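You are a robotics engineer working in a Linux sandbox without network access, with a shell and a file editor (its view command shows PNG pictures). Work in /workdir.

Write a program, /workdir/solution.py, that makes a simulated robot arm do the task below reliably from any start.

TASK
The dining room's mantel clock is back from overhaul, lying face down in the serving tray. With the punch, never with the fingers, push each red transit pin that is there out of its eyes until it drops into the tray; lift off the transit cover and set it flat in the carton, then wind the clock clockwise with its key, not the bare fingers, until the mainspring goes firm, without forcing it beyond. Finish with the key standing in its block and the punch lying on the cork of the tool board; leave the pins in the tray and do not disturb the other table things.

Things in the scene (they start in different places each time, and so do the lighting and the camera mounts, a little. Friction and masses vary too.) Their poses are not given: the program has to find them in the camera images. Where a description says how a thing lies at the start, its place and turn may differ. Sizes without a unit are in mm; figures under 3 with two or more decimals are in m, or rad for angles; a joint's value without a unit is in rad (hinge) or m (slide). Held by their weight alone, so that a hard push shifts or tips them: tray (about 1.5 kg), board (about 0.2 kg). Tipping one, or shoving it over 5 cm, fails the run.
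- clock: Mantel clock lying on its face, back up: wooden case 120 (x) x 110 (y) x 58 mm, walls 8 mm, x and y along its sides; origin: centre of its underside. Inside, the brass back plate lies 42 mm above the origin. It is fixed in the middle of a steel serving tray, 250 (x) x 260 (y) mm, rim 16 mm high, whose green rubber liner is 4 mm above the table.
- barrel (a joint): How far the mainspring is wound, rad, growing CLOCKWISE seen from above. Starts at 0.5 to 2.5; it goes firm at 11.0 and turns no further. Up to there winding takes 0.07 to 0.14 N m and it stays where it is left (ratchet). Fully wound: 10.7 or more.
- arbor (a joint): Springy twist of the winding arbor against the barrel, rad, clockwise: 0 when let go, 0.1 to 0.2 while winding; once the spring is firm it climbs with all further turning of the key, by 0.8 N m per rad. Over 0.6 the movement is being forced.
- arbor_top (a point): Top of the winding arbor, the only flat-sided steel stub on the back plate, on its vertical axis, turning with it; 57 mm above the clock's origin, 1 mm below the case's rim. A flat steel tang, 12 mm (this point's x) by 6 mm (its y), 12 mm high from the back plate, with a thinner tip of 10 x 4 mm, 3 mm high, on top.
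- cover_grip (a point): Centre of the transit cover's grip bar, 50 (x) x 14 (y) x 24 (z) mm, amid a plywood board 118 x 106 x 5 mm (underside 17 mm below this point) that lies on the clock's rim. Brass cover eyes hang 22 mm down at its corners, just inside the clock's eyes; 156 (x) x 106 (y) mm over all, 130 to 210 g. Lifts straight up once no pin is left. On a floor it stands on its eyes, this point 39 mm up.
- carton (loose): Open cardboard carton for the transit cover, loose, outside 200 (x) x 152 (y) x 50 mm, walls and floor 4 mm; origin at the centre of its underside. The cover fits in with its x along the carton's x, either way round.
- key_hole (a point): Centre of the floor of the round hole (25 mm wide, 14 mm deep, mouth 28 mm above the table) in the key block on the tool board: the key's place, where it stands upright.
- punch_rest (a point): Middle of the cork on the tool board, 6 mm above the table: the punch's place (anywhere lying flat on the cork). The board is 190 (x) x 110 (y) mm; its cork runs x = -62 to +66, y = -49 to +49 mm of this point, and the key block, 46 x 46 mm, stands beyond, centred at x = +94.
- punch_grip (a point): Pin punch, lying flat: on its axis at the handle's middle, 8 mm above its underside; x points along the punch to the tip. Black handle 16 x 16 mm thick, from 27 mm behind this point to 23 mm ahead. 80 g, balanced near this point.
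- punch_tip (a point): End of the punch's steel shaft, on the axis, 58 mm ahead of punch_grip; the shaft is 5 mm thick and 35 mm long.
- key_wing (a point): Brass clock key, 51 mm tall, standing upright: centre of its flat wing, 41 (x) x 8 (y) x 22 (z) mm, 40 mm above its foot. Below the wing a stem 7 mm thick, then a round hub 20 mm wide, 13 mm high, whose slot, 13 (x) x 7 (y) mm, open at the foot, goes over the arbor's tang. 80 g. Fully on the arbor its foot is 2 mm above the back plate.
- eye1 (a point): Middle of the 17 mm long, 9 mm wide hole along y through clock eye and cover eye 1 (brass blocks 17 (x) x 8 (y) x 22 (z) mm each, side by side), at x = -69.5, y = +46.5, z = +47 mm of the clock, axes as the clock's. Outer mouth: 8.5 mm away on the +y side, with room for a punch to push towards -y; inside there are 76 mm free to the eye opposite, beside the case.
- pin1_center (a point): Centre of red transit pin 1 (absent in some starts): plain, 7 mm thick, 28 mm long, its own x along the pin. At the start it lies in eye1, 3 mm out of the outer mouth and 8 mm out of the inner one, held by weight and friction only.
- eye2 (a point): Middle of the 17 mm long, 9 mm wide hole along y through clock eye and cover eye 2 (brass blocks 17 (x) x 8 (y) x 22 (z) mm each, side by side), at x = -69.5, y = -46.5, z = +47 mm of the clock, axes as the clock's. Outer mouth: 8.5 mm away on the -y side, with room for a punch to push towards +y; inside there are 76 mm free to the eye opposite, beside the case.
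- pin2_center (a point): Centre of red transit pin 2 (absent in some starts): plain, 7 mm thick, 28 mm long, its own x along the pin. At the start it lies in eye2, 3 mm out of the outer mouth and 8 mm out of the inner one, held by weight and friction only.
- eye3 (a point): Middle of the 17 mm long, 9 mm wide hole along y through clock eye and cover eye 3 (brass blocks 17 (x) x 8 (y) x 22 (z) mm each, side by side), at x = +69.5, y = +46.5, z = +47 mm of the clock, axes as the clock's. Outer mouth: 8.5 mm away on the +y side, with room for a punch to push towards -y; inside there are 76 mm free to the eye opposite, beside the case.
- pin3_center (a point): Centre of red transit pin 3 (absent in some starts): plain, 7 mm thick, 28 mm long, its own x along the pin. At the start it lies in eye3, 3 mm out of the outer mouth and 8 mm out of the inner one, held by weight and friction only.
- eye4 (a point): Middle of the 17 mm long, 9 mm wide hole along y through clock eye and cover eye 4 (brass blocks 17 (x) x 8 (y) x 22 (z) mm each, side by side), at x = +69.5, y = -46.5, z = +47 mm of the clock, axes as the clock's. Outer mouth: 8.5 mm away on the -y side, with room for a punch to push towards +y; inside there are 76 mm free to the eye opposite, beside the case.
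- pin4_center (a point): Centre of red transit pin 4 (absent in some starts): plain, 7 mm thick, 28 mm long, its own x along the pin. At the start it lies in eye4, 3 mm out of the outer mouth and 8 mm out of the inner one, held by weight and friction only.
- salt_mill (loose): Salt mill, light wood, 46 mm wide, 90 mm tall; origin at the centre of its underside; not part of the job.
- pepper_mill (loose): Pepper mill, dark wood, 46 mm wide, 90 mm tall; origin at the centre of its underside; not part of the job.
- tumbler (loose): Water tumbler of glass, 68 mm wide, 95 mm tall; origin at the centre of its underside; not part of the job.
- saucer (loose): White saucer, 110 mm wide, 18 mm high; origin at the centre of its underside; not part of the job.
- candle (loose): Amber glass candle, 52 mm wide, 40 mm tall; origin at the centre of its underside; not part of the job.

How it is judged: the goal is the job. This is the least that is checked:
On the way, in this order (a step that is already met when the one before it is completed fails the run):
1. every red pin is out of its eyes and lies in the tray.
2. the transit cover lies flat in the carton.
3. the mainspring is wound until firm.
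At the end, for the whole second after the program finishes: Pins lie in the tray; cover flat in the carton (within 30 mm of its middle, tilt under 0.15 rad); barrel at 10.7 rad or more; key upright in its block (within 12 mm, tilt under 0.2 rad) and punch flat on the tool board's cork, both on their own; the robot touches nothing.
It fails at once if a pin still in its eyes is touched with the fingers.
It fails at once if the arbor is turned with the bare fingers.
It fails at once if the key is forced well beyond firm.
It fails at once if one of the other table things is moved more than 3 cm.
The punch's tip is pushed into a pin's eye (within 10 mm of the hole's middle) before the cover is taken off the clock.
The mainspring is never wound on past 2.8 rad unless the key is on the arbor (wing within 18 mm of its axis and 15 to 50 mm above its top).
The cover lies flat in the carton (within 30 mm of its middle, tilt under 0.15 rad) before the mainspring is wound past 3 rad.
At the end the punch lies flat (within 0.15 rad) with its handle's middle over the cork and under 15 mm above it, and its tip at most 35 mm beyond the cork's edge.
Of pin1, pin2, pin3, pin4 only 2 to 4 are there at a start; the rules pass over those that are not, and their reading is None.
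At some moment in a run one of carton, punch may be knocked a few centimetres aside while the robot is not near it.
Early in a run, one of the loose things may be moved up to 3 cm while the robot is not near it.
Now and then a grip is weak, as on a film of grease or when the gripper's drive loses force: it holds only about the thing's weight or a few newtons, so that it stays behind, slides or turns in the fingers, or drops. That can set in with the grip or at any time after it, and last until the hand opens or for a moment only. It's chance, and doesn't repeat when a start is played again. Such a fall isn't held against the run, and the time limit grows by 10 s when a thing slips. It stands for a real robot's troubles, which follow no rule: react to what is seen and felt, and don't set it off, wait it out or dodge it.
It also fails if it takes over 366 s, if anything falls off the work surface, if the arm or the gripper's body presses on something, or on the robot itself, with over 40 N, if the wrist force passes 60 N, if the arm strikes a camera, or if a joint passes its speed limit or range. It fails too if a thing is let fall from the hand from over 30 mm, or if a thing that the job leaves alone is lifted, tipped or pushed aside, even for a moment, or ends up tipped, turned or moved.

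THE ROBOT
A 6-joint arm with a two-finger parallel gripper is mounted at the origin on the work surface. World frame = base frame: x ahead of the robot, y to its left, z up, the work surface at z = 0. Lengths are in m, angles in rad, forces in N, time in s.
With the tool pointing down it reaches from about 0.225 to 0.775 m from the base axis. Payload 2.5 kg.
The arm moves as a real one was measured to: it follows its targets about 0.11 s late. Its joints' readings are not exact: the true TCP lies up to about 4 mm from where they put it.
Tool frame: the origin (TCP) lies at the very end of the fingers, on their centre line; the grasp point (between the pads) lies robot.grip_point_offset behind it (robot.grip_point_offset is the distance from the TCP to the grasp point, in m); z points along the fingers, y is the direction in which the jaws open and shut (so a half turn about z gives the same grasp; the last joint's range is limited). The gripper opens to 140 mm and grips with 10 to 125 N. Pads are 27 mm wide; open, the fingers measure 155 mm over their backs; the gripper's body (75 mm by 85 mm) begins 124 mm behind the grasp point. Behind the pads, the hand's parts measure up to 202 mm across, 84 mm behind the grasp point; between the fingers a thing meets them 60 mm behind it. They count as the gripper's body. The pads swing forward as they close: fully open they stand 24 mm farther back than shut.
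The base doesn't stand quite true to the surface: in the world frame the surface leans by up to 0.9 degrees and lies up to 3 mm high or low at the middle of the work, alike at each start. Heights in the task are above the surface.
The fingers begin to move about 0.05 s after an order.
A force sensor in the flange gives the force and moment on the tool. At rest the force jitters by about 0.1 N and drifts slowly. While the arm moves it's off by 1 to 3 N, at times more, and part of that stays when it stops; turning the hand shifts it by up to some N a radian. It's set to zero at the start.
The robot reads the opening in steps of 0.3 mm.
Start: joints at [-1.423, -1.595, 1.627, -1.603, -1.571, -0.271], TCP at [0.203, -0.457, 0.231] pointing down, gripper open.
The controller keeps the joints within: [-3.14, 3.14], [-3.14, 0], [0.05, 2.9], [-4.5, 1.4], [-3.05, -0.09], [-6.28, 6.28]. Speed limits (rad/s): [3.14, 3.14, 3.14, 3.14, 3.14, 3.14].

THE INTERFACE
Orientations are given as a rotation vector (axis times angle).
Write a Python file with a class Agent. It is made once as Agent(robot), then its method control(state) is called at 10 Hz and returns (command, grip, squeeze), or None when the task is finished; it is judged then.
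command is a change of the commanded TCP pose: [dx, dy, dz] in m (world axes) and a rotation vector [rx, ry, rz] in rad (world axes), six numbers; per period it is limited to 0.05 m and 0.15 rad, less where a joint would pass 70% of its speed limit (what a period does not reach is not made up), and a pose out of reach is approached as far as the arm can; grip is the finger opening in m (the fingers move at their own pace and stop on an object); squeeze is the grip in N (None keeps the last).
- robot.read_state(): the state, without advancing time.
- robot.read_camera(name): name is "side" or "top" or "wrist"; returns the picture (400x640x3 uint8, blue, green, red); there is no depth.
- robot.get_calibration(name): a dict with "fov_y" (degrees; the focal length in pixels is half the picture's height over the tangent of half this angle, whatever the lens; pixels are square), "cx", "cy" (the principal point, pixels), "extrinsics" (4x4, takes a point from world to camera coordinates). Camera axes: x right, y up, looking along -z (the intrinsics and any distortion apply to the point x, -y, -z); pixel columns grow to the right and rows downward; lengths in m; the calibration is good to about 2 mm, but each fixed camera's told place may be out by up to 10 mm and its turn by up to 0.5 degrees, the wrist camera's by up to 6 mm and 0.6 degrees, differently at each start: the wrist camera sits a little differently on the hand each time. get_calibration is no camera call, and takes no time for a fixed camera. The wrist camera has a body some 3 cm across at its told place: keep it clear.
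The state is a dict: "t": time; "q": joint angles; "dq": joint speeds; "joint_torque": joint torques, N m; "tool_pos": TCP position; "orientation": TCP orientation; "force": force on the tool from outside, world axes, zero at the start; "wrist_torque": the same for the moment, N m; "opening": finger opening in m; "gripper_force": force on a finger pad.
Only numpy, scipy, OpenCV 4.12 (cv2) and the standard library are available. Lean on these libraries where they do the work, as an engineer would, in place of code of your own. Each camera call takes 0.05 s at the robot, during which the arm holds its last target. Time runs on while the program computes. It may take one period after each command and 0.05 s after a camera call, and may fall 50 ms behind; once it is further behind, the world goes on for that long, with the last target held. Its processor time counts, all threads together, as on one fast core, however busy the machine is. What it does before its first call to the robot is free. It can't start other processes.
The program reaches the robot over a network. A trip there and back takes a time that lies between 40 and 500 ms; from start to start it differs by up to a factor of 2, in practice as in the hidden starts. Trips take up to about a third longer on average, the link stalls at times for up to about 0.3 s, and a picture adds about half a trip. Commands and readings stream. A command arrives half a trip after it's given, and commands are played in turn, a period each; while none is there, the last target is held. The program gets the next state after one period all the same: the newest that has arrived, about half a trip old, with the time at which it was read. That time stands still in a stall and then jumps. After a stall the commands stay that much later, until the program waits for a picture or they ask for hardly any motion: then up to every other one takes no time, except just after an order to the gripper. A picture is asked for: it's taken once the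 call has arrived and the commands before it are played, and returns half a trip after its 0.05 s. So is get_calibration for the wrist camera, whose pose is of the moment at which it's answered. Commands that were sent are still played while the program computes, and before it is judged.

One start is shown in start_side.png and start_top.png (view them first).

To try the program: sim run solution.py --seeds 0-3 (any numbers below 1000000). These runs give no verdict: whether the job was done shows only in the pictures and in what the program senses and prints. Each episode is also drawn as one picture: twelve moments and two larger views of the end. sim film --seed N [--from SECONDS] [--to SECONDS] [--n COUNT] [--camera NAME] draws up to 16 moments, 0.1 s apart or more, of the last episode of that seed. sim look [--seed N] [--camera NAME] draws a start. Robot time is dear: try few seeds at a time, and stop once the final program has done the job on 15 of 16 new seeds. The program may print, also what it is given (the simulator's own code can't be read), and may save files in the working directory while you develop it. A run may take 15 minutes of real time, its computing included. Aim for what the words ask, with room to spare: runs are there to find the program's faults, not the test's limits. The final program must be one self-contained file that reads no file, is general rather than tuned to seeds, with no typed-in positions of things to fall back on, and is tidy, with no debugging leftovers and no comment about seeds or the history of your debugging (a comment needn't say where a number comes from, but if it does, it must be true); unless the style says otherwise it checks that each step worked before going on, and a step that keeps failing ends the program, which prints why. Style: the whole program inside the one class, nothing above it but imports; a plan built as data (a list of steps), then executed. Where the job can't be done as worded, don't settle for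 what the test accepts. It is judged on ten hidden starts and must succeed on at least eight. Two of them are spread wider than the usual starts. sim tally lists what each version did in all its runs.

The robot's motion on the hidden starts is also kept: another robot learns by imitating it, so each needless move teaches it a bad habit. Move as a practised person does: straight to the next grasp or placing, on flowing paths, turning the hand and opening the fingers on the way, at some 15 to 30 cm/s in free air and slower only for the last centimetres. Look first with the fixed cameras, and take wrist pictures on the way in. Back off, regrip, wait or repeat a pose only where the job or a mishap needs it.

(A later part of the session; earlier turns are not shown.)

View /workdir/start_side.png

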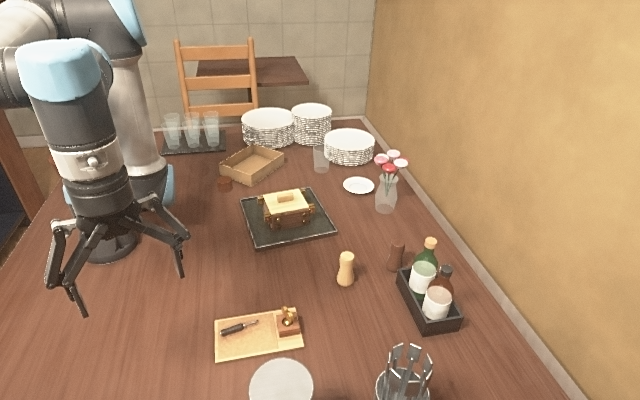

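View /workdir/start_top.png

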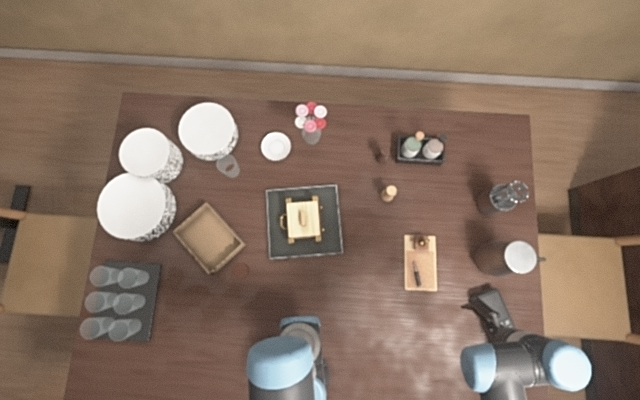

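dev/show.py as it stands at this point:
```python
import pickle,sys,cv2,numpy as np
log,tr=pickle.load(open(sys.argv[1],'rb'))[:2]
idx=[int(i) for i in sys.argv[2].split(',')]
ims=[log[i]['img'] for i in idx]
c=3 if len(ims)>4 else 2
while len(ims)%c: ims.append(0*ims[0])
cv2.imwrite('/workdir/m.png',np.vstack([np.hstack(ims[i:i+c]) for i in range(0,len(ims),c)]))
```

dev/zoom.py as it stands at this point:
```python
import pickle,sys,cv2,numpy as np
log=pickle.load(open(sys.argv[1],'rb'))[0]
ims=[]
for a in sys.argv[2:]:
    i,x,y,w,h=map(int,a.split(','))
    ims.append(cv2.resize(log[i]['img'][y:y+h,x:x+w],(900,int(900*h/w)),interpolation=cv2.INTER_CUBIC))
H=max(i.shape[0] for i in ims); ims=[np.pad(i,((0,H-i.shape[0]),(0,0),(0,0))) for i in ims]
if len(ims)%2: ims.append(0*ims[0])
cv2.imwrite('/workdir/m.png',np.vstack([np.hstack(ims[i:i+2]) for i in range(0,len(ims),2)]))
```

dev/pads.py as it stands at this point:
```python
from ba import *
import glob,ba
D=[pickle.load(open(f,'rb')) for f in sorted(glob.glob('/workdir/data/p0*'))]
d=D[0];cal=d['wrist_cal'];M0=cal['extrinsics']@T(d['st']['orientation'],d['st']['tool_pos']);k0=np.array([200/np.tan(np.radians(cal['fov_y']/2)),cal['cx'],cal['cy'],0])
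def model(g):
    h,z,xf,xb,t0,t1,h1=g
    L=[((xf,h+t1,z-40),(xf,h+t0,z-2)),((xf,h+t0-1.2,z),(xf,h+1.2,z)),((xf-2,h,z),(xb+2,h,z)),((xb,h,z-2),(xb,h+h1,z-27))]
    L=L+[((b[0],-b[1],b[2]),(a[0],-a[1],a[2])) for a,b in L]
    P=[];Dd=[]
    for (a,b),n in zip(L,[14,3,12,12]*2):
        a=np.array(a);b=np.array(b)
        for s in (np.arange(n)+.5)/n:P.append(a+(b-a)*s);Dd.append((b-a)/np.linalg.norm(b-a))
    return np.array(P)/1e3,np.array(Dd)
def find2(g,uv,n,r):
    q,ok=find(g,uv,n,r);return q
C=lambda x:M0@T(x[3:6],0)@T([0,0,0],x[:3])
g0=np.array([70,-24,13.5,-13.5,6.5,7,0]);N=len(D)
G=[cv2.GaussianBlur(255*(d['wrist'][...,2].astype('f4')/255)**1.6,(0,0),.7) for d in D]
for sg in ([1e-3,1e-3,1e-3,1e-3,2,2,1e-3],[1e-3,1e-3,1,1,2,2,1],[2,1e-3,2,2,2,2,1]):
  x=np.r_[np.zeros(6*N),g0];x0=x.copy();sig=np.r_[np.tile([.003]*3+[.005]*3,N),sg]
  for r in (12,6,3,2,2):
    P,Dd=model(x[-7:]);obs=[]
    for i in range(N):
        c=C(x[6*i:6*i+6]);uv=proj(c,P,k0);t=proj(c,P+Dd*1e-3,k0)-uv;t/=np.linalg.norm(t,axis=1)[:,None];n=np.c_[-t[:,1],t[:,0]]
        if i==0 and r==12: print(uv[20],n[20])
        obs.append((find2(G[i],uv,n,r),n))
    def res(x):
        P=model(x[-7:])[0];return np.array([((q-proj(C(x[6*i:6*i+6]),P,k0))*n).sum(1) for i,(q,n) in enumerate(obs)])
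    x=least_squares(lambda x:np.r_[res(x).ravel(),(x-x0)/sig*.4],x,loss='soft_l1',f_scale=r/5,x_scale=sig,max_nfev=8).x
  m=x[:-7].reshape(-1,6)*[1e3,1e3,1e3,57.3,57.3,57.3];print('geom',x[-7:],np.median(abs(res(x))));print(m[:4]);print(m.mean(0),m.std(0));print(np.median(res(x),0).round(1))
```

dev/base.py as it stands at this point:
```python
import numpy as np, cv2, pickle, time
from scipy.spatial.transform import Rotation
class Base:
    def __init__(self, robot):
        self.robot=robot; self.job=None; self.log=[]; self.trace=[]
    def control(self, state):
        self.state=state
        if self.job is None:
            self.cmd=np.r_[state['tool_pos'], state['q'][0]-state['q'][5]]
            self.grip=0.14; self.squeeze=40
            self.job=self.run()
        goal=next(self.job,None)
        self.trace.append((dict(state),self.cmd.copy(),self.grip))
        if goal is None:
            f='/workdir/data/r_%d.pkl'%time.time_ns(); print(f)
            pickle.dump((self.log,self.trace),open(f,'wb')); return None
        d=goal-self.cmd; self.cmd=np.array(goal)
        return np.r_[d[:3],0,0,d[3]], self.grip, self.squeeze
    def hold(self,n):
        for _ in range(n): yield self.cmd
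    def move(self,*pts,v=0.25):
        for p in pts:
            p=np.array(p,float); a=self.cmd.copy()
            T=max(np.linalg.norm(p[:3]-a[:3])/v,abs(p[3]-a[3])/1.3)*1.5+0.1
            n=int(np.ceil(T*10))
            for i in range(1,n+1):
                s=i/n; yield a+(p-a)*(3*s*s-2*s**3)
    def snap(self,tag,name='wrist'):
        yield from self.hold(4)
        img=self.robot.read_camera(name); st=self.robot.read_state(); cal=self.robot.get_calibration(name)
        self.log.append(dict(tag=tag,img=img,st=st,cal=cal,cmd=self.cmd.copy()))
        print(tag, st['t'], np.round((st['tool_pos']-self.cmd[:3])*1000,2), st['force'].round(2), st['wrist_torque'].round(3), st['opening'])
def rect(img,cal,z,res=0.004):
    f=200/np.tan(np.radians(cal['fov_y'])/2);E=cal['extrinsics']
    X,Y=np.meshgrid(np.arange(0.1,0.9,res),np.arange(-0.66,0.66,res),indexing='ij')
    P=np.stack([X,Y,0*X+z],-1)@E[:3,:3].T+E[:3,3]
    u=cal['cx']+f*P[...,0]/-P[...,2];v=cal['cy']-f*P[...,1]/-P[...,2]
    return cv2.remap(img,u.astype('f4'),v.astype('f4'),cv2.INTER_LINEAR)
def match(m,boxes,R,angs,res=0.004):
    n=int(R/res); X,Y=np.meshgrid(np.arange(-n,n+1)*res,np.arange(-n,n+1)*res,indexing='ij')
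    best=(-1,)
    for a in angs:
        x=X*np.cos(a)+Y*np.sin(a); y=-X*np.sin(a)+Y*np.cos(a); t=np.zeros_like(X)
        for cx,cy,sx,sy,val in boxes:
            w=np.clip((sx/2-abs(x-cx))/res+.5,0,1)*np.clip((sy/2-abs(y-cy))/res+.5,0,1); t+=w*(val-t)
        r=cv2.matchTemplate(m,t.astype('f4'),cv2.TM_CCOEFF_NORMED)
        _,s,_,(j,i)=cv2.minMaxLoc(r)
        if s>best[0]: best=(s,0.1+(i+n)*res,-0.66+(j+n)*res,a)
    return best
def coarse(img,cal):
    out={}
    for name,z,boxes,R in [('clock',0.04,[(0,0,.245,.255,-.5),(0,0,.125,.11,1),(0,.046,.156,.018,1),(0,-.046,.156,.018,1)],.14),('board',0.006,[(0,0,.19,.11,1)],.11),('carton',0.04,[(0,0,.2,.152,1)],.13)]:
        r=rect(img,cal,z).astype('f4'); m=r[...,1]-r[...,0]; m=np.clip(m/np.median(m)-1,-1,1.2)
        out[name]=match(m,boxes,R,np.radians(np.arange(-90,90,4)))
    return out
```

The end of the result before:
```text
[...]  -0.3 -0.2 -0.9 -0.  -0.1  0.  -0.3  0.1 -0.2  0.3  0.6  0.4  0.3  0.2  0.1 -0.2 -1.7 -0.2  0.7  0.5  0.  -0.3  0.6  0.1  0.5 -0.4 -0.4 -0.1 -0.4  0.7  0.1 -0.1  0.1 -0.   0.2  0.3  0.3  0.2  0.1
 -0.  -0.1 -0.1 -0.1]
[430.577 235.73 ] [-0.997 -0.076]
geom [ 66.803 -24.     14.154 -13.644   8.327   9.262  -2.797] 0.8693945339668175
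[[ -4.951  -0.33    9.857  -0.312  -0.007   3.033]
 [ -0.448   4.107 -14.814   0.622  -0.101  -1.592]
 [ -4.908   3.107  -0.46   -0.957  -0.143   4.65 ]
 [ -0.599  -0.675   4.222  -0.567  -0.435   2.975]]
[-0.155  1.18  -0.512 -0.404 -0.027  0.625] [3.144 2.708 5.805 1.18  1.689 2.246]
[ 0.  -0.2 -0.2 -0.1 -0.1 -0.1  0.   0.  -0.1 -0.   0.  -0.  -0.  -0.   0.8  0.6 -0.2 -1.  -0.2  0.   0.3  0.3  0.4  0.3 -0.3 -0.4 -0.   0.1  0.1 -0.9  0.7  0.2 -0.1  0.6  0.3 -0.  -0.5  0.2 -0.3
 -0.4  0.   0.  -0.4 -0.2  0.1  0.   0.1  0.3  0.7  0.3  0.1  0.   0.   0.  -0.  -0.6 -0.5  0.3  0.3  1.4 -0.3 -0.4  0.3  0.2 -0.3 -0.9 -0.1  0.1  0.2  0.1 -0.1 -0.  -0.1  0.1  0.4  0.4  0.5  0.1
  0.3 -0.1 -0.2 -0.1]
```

```bash
cd /workdir/dev; sed -i 's/n=np.c_\[-t\[:,1\],t\[:,0\]\]/n=-np.c_[-t[:,1],t[:,0]]/' pads.py; python3 pads.py
```

```text
[430.577 235.73 ] [0.997 0.076]
geom [ 70.    -24.     13.5   -13.5     4.161   4.258   0.   ] 0.25230502615056244
[[-1.472  0.798 -4.12   0.121 -0.806 -0.49 ]
 [-0.773 -4.617 -3.303  0.146 -1.073 -0.137]
 [-2.159  1.157 -2.587 -0.321 -0.412  0.149]
 [ 2.539 -0.32  -5.876  0.336 -0.244  0.118]]
[ 0.932 -0.543 -3.779  0.075 -0.521 -0.053] [2.27  2.591 2.613 0.288 0.283 0.259]
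[-0.1  0.  -0.   0.  -0.   0.1  0.1 -0.1 -0.1 -0.1 -0.2 -0.2 -0.   0.4  1.7  1.6  1.6  0.   0.  -0.  -0.1 -0.2 -0.1 -0.1 -0.1 -0.1 -0.2 -0.1 -0.1  0.4  0.4  0.3  0.3  0.3  0.3  0.1  0.3  0.3  0.3
  0.1  0.2  0.6  0.  -0.2  0.  -0.   0.1 -0.  -0.  -0.  -0.  -0.1  0.1  0.2 -0.1  1.8  1.8  1.9 -0.  -0.  -0.1 -0.1 -0.1 -0.1 -0.  -0.  -0.1 -0.  -0.1 -0.2  0.1 -0.   0.   0.2  0.2  0.2  0.3  0.3
  0.3  0.3  0.4  0.3]
[430.577 235.73 ] [0.997 0.076]
geom [ 70.    -24.     13.104 -12.233   5.921   6.128  -0.086] 0.21419021194251364
[[-2.023  0.793 -4.03   0.343 -0.271 -0.337]
 [-1.189 -4.607 -3.17  -0.117 -0.429 -0.314]
 [-2.802  1.162 -2.407 -0.533  0.025  0.008]
 [ 1.76  -0.312 -5.82   0.256  0.004  0.043]]
[ 0.408 -0.551 -3.619  0.028 -0.018 -0.093] [2.243 2.587 2.649 0.312 0.26  0.203]
[ 0.  -0.1 -0.1 -0.  -0.  -0.   0.   0.1 -0.1 -0.1 -0.1 -0.1  0.   0.   0.   0.  -0.   0.1  0.   0.  -0.  -0.1  0.  -0.  -0.  -0.   0.   0.1  0.   0.   0.1 -0.1 -0.1 -0.1  0.   0.  -0.   0.1  0.1
 -0.1  0.  -0.  -0.1 -0.   0.1 -0.1  0.   0.  -0.  -0.1 -0.2  0.   0.  -0.1 -0.   0.1  0.   0.1  0.1  0.1 -0.   0.  -0.  -0.1  0.1  0.1 -0.  -0.  -0.1 -0.1 -0.  -0.1 -0.  -0.1 -0.1 -0.1 -0.  -0.1
  0.1  0.1 -0.2 -0.1]
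[430.577 235.73 ] [0.997 0.076]
geom [ 71.298 -24.     12.499 -13.302   6.023   6.262  -0.104] 0.21494116853738054
[[-2.544  0.843 -0.385  0.342 -0.234 -0.345]
 [-1.716 -4.69   0.505 -0.104 -0.472 -0.31 ]
 [-3.386  1.168  1.268 -0.446  0.005  0.039]
 [ 1.251 -0.281 -2.2    0.256 -0.019  0.044]]
[-0.104 -0.543  0.038  0.034 -0.019 -0.092] [2.29  2.625 2.696 0.295 0.266 0.204]
[-0.  -0.2  0.  -0.  -0.   0.  -0.   0.1 -0.1 -0.1 -0.1 -0.   0.1 -0.   0.   0.  -0.   0.1  0.   0.1 -0.  -0.1  0.  -0.  -0.  -0.   0.   0.1  0.   0.   0.1 -0.  -0.1 -0.1 -0.   0.1  0.   0.1  0.
 -0.1  0.  -0.  -0.1 -0.   0.1 -0.   0.1 -0.  -0.1 -0.1 -0.1  0.  -0.   0.  -0.1  0.1  0.   0.1  0.1  0.1 -0.   0.  -0.  -0.1  0.1  0.1 -0.  -0.  -0.1 -0.1  0.  -0.1 -0.1 -0.2 -0.1 -0.  -0.  -0.1
  0.1  0.  -0.2 -0.1]
```

```bash
cd /workdir; cat > dev/core.py <<'E'
import cv2
import numpy as np
from scipy.linalg import block_diag
from scipy.optimize import least_squares
from scipy.spatial.transform import Rotation


class Agent:
    PERIOD = 0.1
    TRAVEL = 0.27
    TURN = 1.4
    SLOTS = {"clock": slice(8, 12), "board": slice(12, 16), "carton": slice(16, 20)}

    def __init__(self, robot):
        cv2.setNumThreads(1)
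        self.robot = robot
        self.script = None
        self.grip, self.squeeze = 0.14, 40.0
        self.models = self.edge_models()
        self.belief = np.zeros(20)
        self.spread = np.diag(np.r_[[0.003] * 3, [0.005] * 3, [0.009] * 2, np.ones(12)] ** 2)

    def control(self, state):
        self.state = state
        if self.script is None:
            x_axis = Rotation.from_rotvec(state["orientation"]).as_matrix()[:, 0]
            yaw = self.nearest(np.arctan2(x_axis[1], x_axis[0]), state["q"][0] - state["q"][5], 2 * np.pi)
            self.target = np.r_[state["tool_pos"], yaw, 0.0]
            self.script = self.execute()
        goal = next(self.script, None)
        if goal is None:
            return None
        turn = self.hand_frame(goal)[:3, :3] @ self.hand_frame(self.target)[:3, :3].T
        command = np.r_[goal[:3] - self.target[:3], Rotation.from_matrix(turn).as_rotvec()]
        self.target = np.array(goal)
        return command, self.grip, self.squeeze

    # ------------------------------------------------------------------ geometry

    @staticmethod
    def frame(place=(0, 0, 0), turn=(0, 0, 0)):
        matrix = np.eye(4)
        matrix[:3, :3] = cv2.Rodrigues(np.array(turn, float))[0]
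        matrix[:3, 3] = place
        return matrix

    @staticmethod
    def apply(frame, points):
        return np.asarray(points, float) @ frame[:3, :3].T + frame[:3, 3]

    @staticmethod
    def nearest(angle, near, period=np.pi):
        """The angle, give or take whole periods, that lies closest to `near`."""
        return angle + period * np.round((near - angle) / period)

    def hand_frame(self, pose):
        """Tool frame of a pose (x, y, z, yaw, pitch); pitch 0 points straight down."""
        return self.frame(pose[:3], (0, 0, pose[3])) @ self.frame(turn=(0, pose[4], 0)) @ np.diag([1.0, -1, -1, 1])

    def body(self, name, belief=None):
        belief = self.belief if belief is None else belief
        pose = belief[self.SLOTS[name]]
        return self.frame(pose[:3], (belief[6], belief[7], 0)) @ self.frame(turn=(0, 0, pose[3]))

    def yaw_of(self, name):
        return self.belief[self.SLOTS[name]][3]

    # ------------------------------------------------------------------ motion

    def hold(self, periods):
        for _ in range(periods):
            yield self.target

    def glide(self, *legs, stop=None):
        """Flow through legs (place, yaw, speed[, pitch]); True if `stop` cut the motion short."""
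        knots, times = [self.target], [0.0]
        for place, yaw, speed, *pitch in legs:
            knot = np.r_[place, yaw, pitch or 0.0]
            step = knot - knots[-1]
            times.append(times[-1] + max(np.linalg.norm(step[:3]) / speed, np.linalg.norm(step[3:]) / self.TURN, 1e-3))
            knots.append(knot)
        window = np.array([1, 2, 2, 2, 1]) / 8
        ticks = np.arange(-3, np.ceil(times[-1] / self.PERIOD) + 5) * self.PERIOD
        path = [np.convolve(np.interp(ticks, times, axis), window, "valid") for axis in np.transpose(knots)]
        for pose in np.transpose(path):
            if stop and stop():
                return True
            yield pose
        return False

    # ------------------------------------------------------------------ cameras

    @staticmethod
    def lens(calibration, picture):
        """3x4 matrix from camera coordinates to homogeneous pixels."""
        focal = picture.shape[0] / 2 / np.tan(np.radians(calibration["fov_y"]) / 2)
        return np.array([[focal, 0, -calibration["cx"], 0], [0, -focal, -calibration["cy"], 0], [0, 0, -1.0, 0]])

    @staticmethod
    def project(view, points):
        pixels = np.asarray(points, float) @ view[:, :3].T + view[:, 3]
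        return pixels[..., :2] / pixels[..., 2:]

    def photo(self):
        """Take a wrist picture once the arm has settled."""
        yield from self.hold(1)
        self.picture = self.robot.read_camera("wrist")
        self.state = self.robot.read_state()
        self.hand = self.frame(self.state["tool_pos"], self.state["orientation"])

    def hand_view(self, belief=None):
        belief = self.belief if belief is None else belief
        return self.told_view @ self.frame(turn=belief[3:6]) @ self.frame(belief[:3])

    def world_view(self):
        return self.hand_view() @ np.linalg.inv(self.hand)

    def flatten(self, picture, view, height, half, cell):
        """The plane z = height of a view's frame, seen square-on: rows along x, columns along y."""
        count = np.round(np.divide(half, cell)).astype(int)
        grid = np.array([[0, cell, -count[0] * cell], [cell, 0, -count[1] * cell], [0, 0, height], [0, 0, 1]])
        size = (2 * count[1] + 1, 2 * count[0] + 1)
        return cv2.warpPerspective(picture.astype(np.float32), view @ grid, size,
                                   flags=cv2.INTER_LINEAR | cv2.WARP_INVERSE_MAP, borderMode=cv2.BORDER_REPLICATE)

    @staticmethod
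    def match(plane, cell, boxes, half, angles):
        """Best (score, x, y, angle) in a flattened picture for a pattern of boxes (x, y, length, width, shade)."""
        count = int(half / cell)
        rows, columns = np.mgrid[-count:count + 1, -count:count + 1].astype(np.float32) * cell
        found = []
        for angle in angles:
            cos, sin = float(np.cos(angle)), float(np.sin(angle))
            x, y = rows * cos + columns * sin, columns * cos - rows * sin
            pattern = np.zeros_like(x)
            for at_x, at_y, length, width, shade in boxes:
                inside = np.minimum(length / 2 - abs(x - at_x), width / 2 - abs(y - at_y))
                pattern += np.clip(inside / cell + 0.5, 0, 1) * (shade - pattern)
            _, score, _, spot = cv2.minMaxLoc(cv2.matchTemplate(plane, pattern, cv2.TM_CCOEFF_NORMED))
            found.append((score, *(np.array(spot[::-1]) + count - np.array(plane.shape) // 2) * cell, angle))
        return np.array(max(found))

    @staticmethod
    def edge_models():
        """Points (m) and directions along outlines, each with its brighter side on the left seen from +z."""
        def mirrored(lines, *signs):
            return [(np.multiply(a, (sx, sy, 1)), np.multiply(b, (sx, sy, 1)))[::sx * sy]
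                    for a, b in lines for sx, sy in signs]

        def sampled(lines, pitch):
            points, directions = [], []
            for a, b in np.array(lines, float):
                length = np.linalg.norm(b - a)
                count = max(2, int(length / pitch))
                points += [a + (b - a) * (i + 0.5) / count for i in range(count)]
                directions += [(b - a) / length] * count
            return np.array(points) / 1000, np.array(directions)

        halves, quarters = [(1, 1), (1, -1)], [(1, 1), (1, -1), (-1, 1), (-1, -1)]
        pad = [((12.5, 77.6, -64), (12.5, 77.3, -26)), ((12.5, 76.1, -24), (12.5, 72.5, -24)),
               ((10.5, 71.3, -24), (-11.3, 71.3, -24)), ((-13.3, 71.3, -26), (-13.3, 71.2, -51))]
        cover = [((59, 0, 63), (59, 26, 63)), ((57, 53, 63), (0, 53, 63)), ((63, 38, 63), (76, 38, 63)),
                 ((78, 39.5, 63), (78, 44.5, 63))]
        eyes = [((76, 55, 58), (63, 55, 58))]
        board = [((95, 26, 5), (95, 53, 5)), ((93, 55, 5), (0, 55, 5))]
        carton = [((100, 0, 50), (100, 72, 50)), ((96, 76, 50), (0, 76, 50))]
        return {"pads": sampled(mirrored([line[::-1] for line in pad], *halves), 2.5),
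                "clock": sampled(mirrored(cover + eyes, *quarters), 3),
                "board": sampled(mirrored(board, *quarters), 4),
                "carton": sampled(mirrored(carton, *quarters), 5)}

    def shade(self, channel=None):
        """The wrist picture's brightness in roughly linear light, smoothed."""
        grey = cv2.cvtColor(self.picture, cv2.COLOR_BGR2GRAY) if channel is None else self.picture[..., channel]
        return cv2.GaussianBlur(cv2.LUT(grey, (np.linspace(0, 1, 256) ** 1.8).astype(np.float32)), (0, 0), 0.7)

    @staticmethod
    def sample(image, pixels):
        return cv2.remap(image, pixels.astype(np.float32), None, cv2.INTER_LINEAR, borderMode=cv2.BORDER_REPLICATE)

    def in_sight(self, pixels):
        """Which wrist pixels lie in the picture and clear of the fingers."""
        u, v = (pixels - self.project(self.hand_view(), (0.0135, 0, 0))).T
        clear = (v < -5) | (abs(u) > 25 + 800 * self.state["opening"] + 1.7 * v)
        return clear & np.all((pixels > 4) & (pixels < np.array(self.picture.shape[1::-1]) - 5), axis=1)

    def outline(self, model, view):
        """A model's pixels and their normals, pointing to the darker side."""
        pixels = self.project(view, model[0])
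        along = self.project(view, model[0] + 0.001 * model[1]) - pixels
        return pixels, along[:, ::-1] * (-1, 1) / np.linalg.norm(along, axis=1, keepdims=True)

    def fit(self, image, model, view_of, mean, spread, reaches, visible=None, noise=1.0):
        """Draw a model onto the picture's edges: (parameters, covariance, share of its points on an edge)."""
        root = np.linalg.cholesky(spread)
        shift = np.zeros(len(mean))
        for reach in reaches:
            pixels, normals = self.outline(model, view_of(mean + root @ shift))
            steps = np.arange(-reach - 1, reach + 1.1, 0.5)
            profile = self.sample(image, pixels[:, None] + steps[:, None] * normals[:, None])
            drop = profile[:, :-2] - profile[:, 2:]
            peak = drop[:, 1:-1].argmax(axis=1) + 1
            before, top, after = (drop[np.arange(len(peak)), peak + i] for i in (-1, 0, 1))
            offset = steps[peak + 1] + 0.5 * np.clip((before - after) / (2 * (before - 2 * top + after) - 1e-9), -1, 1)
            seen = visible(pixels) if visible else np.ones(len(pixels), bool)
            used = seen & (top > 0.004 + 0.05 * profile.mean(axis=1))
            points, edges, across = model[0][used], (pixels + offset[:, None] * normals)[used], normals[used]
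            scale = max(reach / 4, 0.5)

            def misfit(trial):
                return np.sum((edges - self.project(view_of(mean + root @ trial), points)) * across, axis=1)

            def residuals(trial):
                error = misfit(trial)
                return np.r_[np.sign(error) * np.sqrt(np.log1p((error / scale) ** 2)) * scale / noise, trial]

            result = least_squares(residuals, shift, method="lm", ftol=1e-3, xtol=1e-3, x_scale=1.0, diff_step=None)
            shift = result.x
        share = np.sum(abs(misfit(shift)) < 1.0) / max(seen.sum(), 20)
        return mean + root @ shift, root @ np.linalg.inv(result.jac.T @ result.jac) @ root.T, share

    def sweep(self, image, name, visible, reach, turns):
        """Shift and turn a thing's estimate to where its outline best meets the picture's edges."""
        image = cv2.GaussianBlur(np.sqrt(image), (0, 0), 1.5)
        slope_u, slope_v = (cv2.Sobel(image, -1, 1 - axis, axis) for axis in (0, 1))
        view = self.world_view() @ self.body(name)
        points, directions = (part[::3] for part in self.models[name])
        steps = np.arange(-reach, reach + 1e-6, 0.003)
        shifts = np.stack(np.meshgrid(steps, steps, [0.0]), axis=-1).reshape(-1, 1, 3)
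        found = []
        for turn in turns:
            spin = self.frame(turn=(0, 0, turn))
            normals = self.outline((points, directions), view @ spin)[1]
            pixels = self.project(view, self.apply(spin, points) + shifts)
            drop = -(self.sample(slope_u, pixels) * normals[:, 0] + self.sample(slope_v, pixels) * normals[:, 1])
            score = np.sum(np.clip(drop, 0, 0.25) * visible(pixels.reshape(-1, 2)).reshape(drop.shape), axis=1)
            found.append((score.max(), *shifts[score.argmax(), 0], turn))
        _, *shift, turn = max(found)
        self.belief[self.SLOTS[name]] = *self.apply(self.body(name), shift), self.yaw_of(name) + turn

    def loosen(self, name, place, height, turn):
        slot = self.SLOTS[name]
        self.spread[slot, slot] += np.diag(np.square([place, place, height, turn]))

    def locate(self, name, reach=0.0, visible=None):
        """Update the camera mount, the lean and a thing's pose from the wrist picture; False if it isn't seen."""
        image, visible, before = self.shade(), visible or self.in_sight, self.belief.copy()
        if reach:
            self.sweep(image, name, visible, reach, np.arange(-4, 5) * reach * 1.3)
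            self.loosen(name, 0.005, 0.001, 0.04)
        self.loosen(name, 0.0003, 0.0002, 0.001)
        from_world = np.linalg.inv(self.hand)
        belief, spread, share = self.fit(image, self.models[name], lambda b: self.hand_view(b) @ from_world @ self.body(name, b),
                                         self.belief, self.spread, (6, 3, 2) if reach else (3, 2), visible)
        self.share = share
        if share > 0.55:
            self.belief, self.spread = belief, spread
            return True
        self.belief = before
        return not reach and self.locate(name, 0.03, visible)

    def calibrate(self):
        calibration = self.robot.get_calibration("wrist")
        self.told_view = self.lens(calibration, self.picture) @ calibration["extrinsics"] @ self.hand
        self.belief, self.spread, share = self.fit(self.shade(2), self.models["pads"], self.hand_view,
                                                   self.belief, self.spread, (12, 6, 3, 2))
        return share

    PATTERNS = {"clock": (0.045, 0.14, [(0, 0, 0.245, 0.255, -0.5), (0, 0, 0.125, 0.11, 1), (0, 0.046, 0.156, 0.018, 1), (0, -0.046, 0.156, 0.018, 1)]),
                "board": (0.006, 0.11, [(0, 0, 0.19, 0.11, 1)]),
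                "carton": (0.045, 0.13, [(0, 0, 0.2, 0.152, 1)])}

    def overhead(self):
        picture = self.robot.read_camera("top")
        calibration = self.robot.get_calibration("top")
        return picture, self.lens(calibration, picture) @ calibration["extrinsics"]

    def spot(self, picture, view, name):
        """(score, x, y, yaw) of a thing in the top picture, within the arm's reach."""
        height, half, boxes = self.PATTERNS[name]
        yellow = picture[..., 1].astype(np.float32) - picture[..., 0]
        place, angle, usual = np.array([0.5, 0.0]), 0.0, None
        for cell, span, turns in ((0.008, (0.4, 0.66), np.arange(-90, 90, 10)), (0.003, (half + 0.015,) * 2, np.arange(-8, 9, 2))):
            plane = self.flatten(yellow, view @ self.frame((*place, 0)), height, span, cell)
            usual = usual or max(np.median(plane), 3.0)
            score, *shift, angle = self.match(np.clip(plane / usual - 1, -1, 1.2), cell, boxes, half, angle + np.radians(turns))
            place = place + shift
        return score, *place, angle
E
cat > dev/logmix.py <<'E'


import pickle, time
Real = Agent
class Logged(Real):
    def __init__(self, robot):
        outer=self; self.log=[]; self.trace=[]; self.tag=''
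        class R:
            grip_point_offset=robot.grip_point_offset
            def read_state(s): return robot.read_state()
            def get_calibration(s,n):
                c=robot.get_calibration(n); outer.log[-1]['cal']=c; return c
            def read_camera(s,n):
                i=robot.read_camera(n)
                outer.log.append(dict(name=n,img=i,st=robot.read_state(),cmd=outer.target.copy(),belief=outer.belief.copy(),spread=outer.spread.copy(),tag=outer.tag)); return i
        super().__init__(R())
    def control(self,state):
        try: out=super().control(state)
        except Exception:
            import traceback; print(traceback.format_exc()); out=None
        self.trace.append((dict(state),self.target.copy(),self.grip,self.tag))
        if out is None:
            f='/workdir/data/r_%d.pkl'%(time.time_ns()//1000%10**10); print(f)
            pickle.dump((self.log,self.trace),open(f,'wb'))
        return out
E
cat > dev/exp2.py <<'E'
class Agent(Logged):
    def rep(self,n,ok):
        b=self.belief; print(n,ok,round(self.share,2),'t',round(self.state['t'],1),'mount',(b[:3]*1e3).round(1),np.degrees(b[3:8]).round(2),(b[self.SLOTS[n]]*1e3).round(1),'lag',((self.state['tool_pos']-self.target[:3])*1e3).round(2))
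    def touch(self,d,n,lim=2.0):
        yield from self.hold(5)
        f0=self.state['force'].copy(); out=[]
        for i in range(n):
            yield self.target+np.r_[d,0,0]
            yield from self.hold(3)
            f=(self.state['force']-f0); out.append((round(self.target[2]*1e3,1),round(self.state['tool_pos'][2]*1e3,2),round(f[2],1)))
            if np.linalg.norm(f)>lim: break
        print([tuple(map(float,o)) for o in out[-5:]])
    def execute(self):
        np.set_printoptions(suppress=True,linewidth=200)
        pic,view=self.overhead()
        for n in self.SLOTS:
            s,x,y,a=self.spot(pic,view,n); self.belief[self.SLOTS[n]]=x,y,0.004*(n=='clock'),a
            sl=self.SLOTS[n]; self.spread[sl,sl]=np.diag(np.square([.02,.02,.005,.1])); print(n,np.round([s,x,y,a],3))
        yield from self.photo(); print('pads',self.calibrate())
        self.grip=0.05
        B=lambda *p:self.apply(self.body('board'),p); C=lambda *p:self.apply(self.body('clock'),p)
        a=self.yaw_of('board')
        yield from self.glide((B(-.07,0,.1),a,.27)); yield from self.photo(); self.rep('board',self.locate('board',.03))
        pl=self.flatten(self.picture,self.world_view()@self.body('board'),.016,(.13,.11),.0015)
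        s,x,y,t=self.match(pl[...,2]-pl[...,0],.0015,[(-.002,0,.05,.016,-1),(.04,0,.036,.006,-1)],.062,np.radians(np.arange(0,360,3)))
        print('punch',s,x,y,t)
        yaw=self.nearest(a+t,a,2*np.pi); p=B(x,y,.006); d=np.array([np.cos(yaw),np.sin(yaw),0])
        yield from self.glide((p-d*.045+[0,0,.08],yaw,.27)); yield from self.photo(); self.rep('board',self.locate('board'))
        pl=self.flatten(self.picture,self.world_view()@self.body('board')@self.frame((x,y,0)),.016,(.075,.075),.0007)
        s,dx,dy,t=self.match(pl[...,2]-pl[...,0],.0007,[(-.002,0,.05,.016,-1),(.04,0,.036,.006,-1)],.062,t+np.radians(np.arange(-4,5,1)))
        print('punch',s,dx,dy,t); x+=dx;y+=dy
        yaw=self.nearest(self.yaw_of('board')+t,yaw,2*np.pi); p=B(x,y,.006); self.grip=.035
        yield from self.glide((p+[0,0,.04],yaw,.27),(p+[0,0,.005],yaw,.08))
        print('cork pred',p[2]*1e3); yield from self.touch([0,0,-.0007],14)
        yield from self.glide((p+[0,0,.003],yaw,.08)); yield from self.photo()
        self.grip=0;self.squeeze=60; yield from self.hold(10); yield from self.photo(); print(self.state['opening'],self.state['gripper_force'])
        tipz=self.apply(self.body('board'),(x+.05*np.cos(t),y+.05*np.sin(t),.014))[2]-self.target[2]
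        a=self.nearest(self.yaw_of('clock')+np.pi/2,yaw,2*np.pi)
        yield from self.glide((p+[0,0,.11],yaw,.2),(C(0,-.11,.11),a,.27)); yield from self.photo(); self.rep('clock',self.locate('clock',.03))
        for sx,sy in ((-1,-1),(1,1)):
            a=self.nearest(self.yaw_of('clock')-sy*np.pi/2,self.target[3]+1,2*np.pi)
            yield from self.glide((C(sx*.0695,sy*.125,.12),a,.27),(C(sx*.0695,sy*.125,.047)-[0,0,tipz],a,.2)); yield from self.photo(); self.rep('clock',self.locate('clock'))
            yield from self.glide((C(sx*.0695,sy*.125,.07)-[0,0,tipz],a,.1),(C(sx*.0715,sy*.107,.07)-[0,0,tipz],a,.1),(C(sx*.0715,sy*.107,.064)-[0,0,tipz],a,.03))
            print('eye pred',(C(sx*.0695,sy*.051,.0605)[2]-tipz)*1e3); yield from self.touch([0,0,-.0005],16,1.0)
            yield from self.glide((self.target[:3]+[0,0,.07],a,.2))
        a=self.target[3]
        for pitch in (.35,-.35):
            yield from self.glide((C(0,.1+pitch*.1,.14),a,.2,pitch)); yield from self.hold(2); yield from self.photo(); self.rep('clock',self.locate('clock'))
E
cat dev/core.py dev/logmix.py dev/exp2.py > dev/run.py; sim run dev/run.py --seeds 0-3
```

```text
seed 0: ran (34.38 s, 0.14 s of it while the program computed)
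  peaks (forces smoothed over 0.04 s; joint_speed as a share of its limit): {'wrist_N': 7.28, 'joint_speed': 0.58}
  printed:
    clock [ 0.822  0.593  0.08  -0.314]
    board [ 0.891  0.524 -0.189  0.105]
    carton [ 0.893  0.487  0.408 -0.035]
    pads 1.0
    board True 1.0 t 3.0 mount [-2.3  0.9 -0.4] [ 0.22 -0.06 -0.31  0.07  0.15] [ 517.5 -190.7    1.9   93. ] lag [-0.01  0.01 -0.01]
    punch 0.5737014412879944 -0.0345 -0.0225 2.4609142453120048
    board True 1.0 t 5.7 mount [-2.4  0.8 -0.3] [ 0.52 -0.12 -0.27  0.03  0.16] [ 517.8 -191.5    2.    95.4] lag [-0.01  0.01 -0.01]
    punch 0.6030584573745728 -0.0014 0.0 2.4609142453120048
    cork pred 8.062791301658347
    [(6.1, 6.15, -0.1), (5.4, 5.45, 0.1), (4.7, 4.76, -0.1), (4.0, 4.07, -0.2), (3.3, 3.37, -0.0)]
    0.011865 60.6286883354187
    clock True 0.97 t 17.5 mount [-2.4  0.8 -0.4] [ 0.53 -0.11 -0.27  0.11  0.18] [ 582.5   79.6    6.  -341. ] lag [-0.07  0.01 -0.08]
    clock True 1.0 t 19.1 mount [-2.4  0.8 -0.4] [ 0.52 -0.07 -0.25  0.33  0.2 ] [ 581.9   79.7    5.7 -338.8] lag [-0.07  0.03 -0.07]
    eye pred 61.2070194098418
    [(64.0, 63.94, -0.3), (63.5, 63.46, -0.1), (63.0, 63.04, 2.2)]
    clock True 1.0 t 26.1 mount [-2.3  0.7 -0.3] [ 0.5  -0.06 -0.34  0.32  0.08] [ 582.4   79.3    5.4 -339.9] lag [-0.08 -0.   -0.11]
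    eye pred 60.765836945138275
    [(64.0, 63.95, -0.3), (63.5, 63.46, -0.2), (63.0, 62.95, 0.1), (62.5, 62.6, 2.2)]
    clock True 0.99 t 31.5 mount [-2.3  0.7 -0.6] [ 0.49 -0.02 -0.32  0.31  0.1 ] [ 582.1   79.     4.9 -339.6] lag [-0.05 -0.04 -0.09]
    clock True 0.99 t 33.0 mount [-2.3  0.7 -1.1] [ 0.47 -0.04 -0.34  0.22  0.19] [ 582.    79.5    4.6 -339.3] lag [-0.04  0.03 -0.09]
    /workdir/data/r_5394373343.pkl
seed 1: ran (34.7 s, 0.17 s of it while the program computed)
  peaks (forces smoothed over 0.04 s; joint_speed as a share of its limit): {'wrist_N': 7.08, 'joint_speed': 0.42}
  printed:
    clock [0.804 0.535 0.152 0.279]
    board [ 0.904  0.415 -0.277  0.279]
    carton [0.865 0.385 0.426 0.803]
    pads 0.9857142857142858
    board True 1.0 t 2.6 mount [-1.3 -4.6  0.6] [ 0.08 -0.03 -0.16  0.06 -0.03] [ 422.1 -291.8    0.3  287. ] lag [-0.01  0.01  0.  ]
    punch 0.5425763130187988 -0.0105 0.0 2.356194490192345
    board True 1.0 t 5.3 mount [-1.4 -4.7  0.6] [ 0.3  -0.16 -0.15  0.19 -0.06] [ 422.5 -292.4    0.7  288.7] lag [-0.02  0.01 -0.01]
    punch 0.5227434039115906 -0.0007 0.0 2.3387411976724017
    cork pred 6.693294204509982
    [(5.4, 5.44, 0.7), (4.7, 4.74, 0.8), (4.0, 4.04, 0.7), (3.3, 3.34, 0.5), (2.6, 2.7, 3.1)]
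    0.012204 60.71807026863098
    clock True 0.99 t 17.1 mount [-1.4 -4.7  0.6] [ 0.29 -0.15 -0.16  0.3  -0.06] [540.9 139.8   6.4 316. ] lag [-0.07  0.   -0.09]
    clock True 1.0 t 18.6 mount [-1.4 -4.7  0.6] [ 0.27 -0.13 -0.16  0.4   0.07] [540.5 139.6   6.1 316.3] lag [-0.09  0.02 -0.05]
    eye pred 61.1417548467571
    [(63.7, 63.71, 0.5), (63.2, 63.22, 0.6), (62.7, 62.72, 0.5), (62.2, 62.29, 2.0)]
    clock True 1.0 t 26.1 mount [-1.4 -4.8  0.6] [ 0.23 -0.12 -0.24  0.36  0.05] [540.9 139.6   5.9 315.2] lag [-0.09 -0.02 -0.09]
    eye pred 61.79499531052515
    [(65.1, 65.09, 0.5), (64.6, 64.59, 0.3), (64.1, 64.09, 0.5), (63.6, 63.6, 0.2), (63.1, 63.09, 0.5)]
    clock True 1.0 t 31.8 mount [-1.4 -4.8  0.3] [ 0.22 -0.08 -0.23  0.3   0.06] [540.9 139.2   5.4 315.4] lag [-0.04 -0.03 -0.07]
    clock True 1.0 t 33.3 mount [-1.4 -4.8 -0.3] [ 0.17 -0.1  -0.26  0.25  0.05] [540.3 139.7   4.7 314.7] lag [-0.06  0.01 -0.09]
    /workdir/data/r_5395448099.pkl
seed 2: ran (34.97 s, 0.15 s of it while the program computed)
  peaks (forces smoothed over 0.04 s; joint_speed as a share of its limit): {'wrist_N': 5.76, 'joint_speed': 0.44}
  printed:
    clock [ 0.792  0.545  0.088 -0.244]
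    board [ 0.84   0.484 -0.429 -0.244]
    carton [0.89  0.511 0.376 0.14 ]
    pads 1.0
    board True 1.0 t 2.6 mount [-3.4  1.1  1.4] [-0.12 -0.03  0.14  0.16  0.15] [ 476.5 -431.2   -0.6 -234.2] lag [-0.03  0.02 -0.01]
    punch 0.6548048853874207 -0.025500000000000002 -0.0075 2.199114857512855
    board True 1.0 t 5.1 mount [-3.4  1.1  1.3] [-0.02  0.07  0.15  0.16  0.13] [ 476.1 -431.4   -0.9 -232.3] lag [-0.01  0.02 -0.02]
    punch 0.6680250763893127 -0.0007 0.0007 2.2165681500327983
    cork pred 5.183096351563436
    [(3.9, 3.94, -0.0), (3.2, 3.25, -0.3), (2.5, 2.55, -0.2), (1.8, 1.84, 0.1), (1.1, 1.31, 3.6)]
    0.012204 61.1954927444458
    clock True 0.98 t 17.1 mount [-3.4  1.1  1.3] [-0.02  0.07  0.15  0.24  0.12] [ 533.6   85.5    5.3 -286.2] lag [-0.07 -0.02 -0.07]
    clock True 1.0 t 18.7 mount [-3.4  1.1  1.3] [-0.    0.13  0.22  0.36  0.12] [ 533.    85.3    5.1 -284.1] lag [-0.07  0.02 -0.05]
    eye pred 60.4477911915246
    [(63.2, 63.16, 0.1), (62.7, 62.66, -0.4), (62.2, 62.19, 0.7), (61.7, 61.79, 2.9)]
    clock True 1.0 t 26.2 mount [-3.3  1.   1.3] [-0.11  0.17  0.    0.41  0.12] [ 533.8   84.7    4.7 -287.8] lag [-0.08 -0.01 -0.09]
    eye pred 60.091622728018216
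    [(63.4, 63.39, 0.1), (62.9, 62.9, 0.2), (62.4, 62.4, 0.1), (61.9, 61.89, 0.3), (61.4, 61.51, 2.1)]
    clock True 1.0 t 32.1 mount [-3.3  1.   1.2] [-0.12  0.19  0.02  0.39  0.12] [ 533.5   84.6    4.4 -287.3] lag [-0.06 -0.03 -0.09]
    clock True 0.95 t 33.6 mount [-3.3  1.   0.9] [-0.14  0.18 -0.    0.31  0.17] [ 533.4   84.9    4.2 -287.4] lag [-0.04  0.02 -0.08]
    /workdir/data/r_5396134870.pkl
seed 3: ran (32.69 s, 0.15 s of it while the program computed)
  peaks (forces smoothed over 0.04 s; joint_speed as a share of its limit): {'wrist_N': 5.94, 'joint_speed': 0.46}
  printed:
    clock [0.812 0.641 0.037 0.07 ]
    board [ 0.829  0.391 -0.395  0.14 ]
    carton [0.9   0.369 0.301 0.698]
    pads 0.9571428571428572
    board True 1.0 t 2.7 mount [ 1.3 -0.2 -2. ] [ 0.09 -0.03 -0.04  0.13 -0.04] [ 388.9 -386.    -0.2  128.9] lag [-0.01  0.01 -0.  ]
    punch 0.6110041737556458 -0.012 -0.0015 5.602506898901797
    board True 1.0 t 4.2 mount [ 1.3 -0.3 -2. ] [ 0.23  0.02 -0.02  0.27 -0.12] [ 389.2 -386.4   -0.8  126. ] lag [-0.   -0.01  0.01]
    punch 0.6095714569091797 -0.0007 0.0007 5.602506898901797
    cork pred 5.146643838913038
    [(4.5, 4.68, -0.6), (3.8, 4.0, -0.9), (3.1, 3.27, -0.4), (2.4, 2.6, -0.2), (1.7, 1.94, 3.4)]
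    0.012204 60.95277751877667
    clock True 1.0 t 16.0 mount [ 1.3 -0.3 -2. ] [ 0.25  0.01 -0.    0.2  -0.07] [636.1  41.8   4.2  62.2] lag [-0.06  0.03 -0.1 ]
    clock True 0.98 t 17.6 mount [ 1.2 -0.3 -2. ] [ 0.33 -0.06 -0.02  0.2   0.1 ] [636.2  42.2   4.1  61.8] lag [-0.08  0.04 -0.07]
    eye pred 59.51834311714483
    [(62.3, 62.34, -0.4), (61.8, 61.84, 0.5), (61.3, 61.47, 2.1)]
    clock True 0.98 t 24.7 mount [ 1.2 -0.5 -2.1] [ 0.23 -0.02 -0.21  0.18  0.2 ] [636.9  42.2   3.8  57.7] lag [-0.08 -0.01 -0.11]
    eye pred 59.24324213932741
    [(62.4, 62.39, -0.4), (61.9, 61.89, 0.1), (61.4, 61.57, 1.1)]
    clock True 1.0 t 29.8 mount [ 1.2 -0.5 -2.1] [ 0.22 -0.03 -0.21  0.21  0.2 ] [636.8  42.2   3.7  58. ] lag [-0.05 -0.03 -0.09]
    clock True 1.0 t 31.3 mount [ 1.2 -0.5 -2.6] [ 0.2  -0.06 -0.22  0.15  0.2 ] [636.7  42.6   3.2  57.8] lag [-0.05  0.02 -0.1 ]
    /workdir/data/r_5391476240.pkl
seed 0 drawn, picture: /workdir/pics/film_23_0.png
seed 1 drawn, picture: /workdir/pics/film_23_1.png
seed 2 drawn, picture: /workdir/pics/film_23_2.png
seed 3 drawn, picture: /workdir/pics/film_23_3.png
4 run
```

```bash
cd /workdir; python3 dev/show.py data/r_5395448099.pkl 2,3,4,5,6,7,8,9,10; cp m.png m2.png; python3 dev/zoom.py data/r_5395448099.pkl 3,240,100,180,140 5,240,130,180,160 7,240,110,180,170 8,240,110,180,170
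```

View /workdir/m.png

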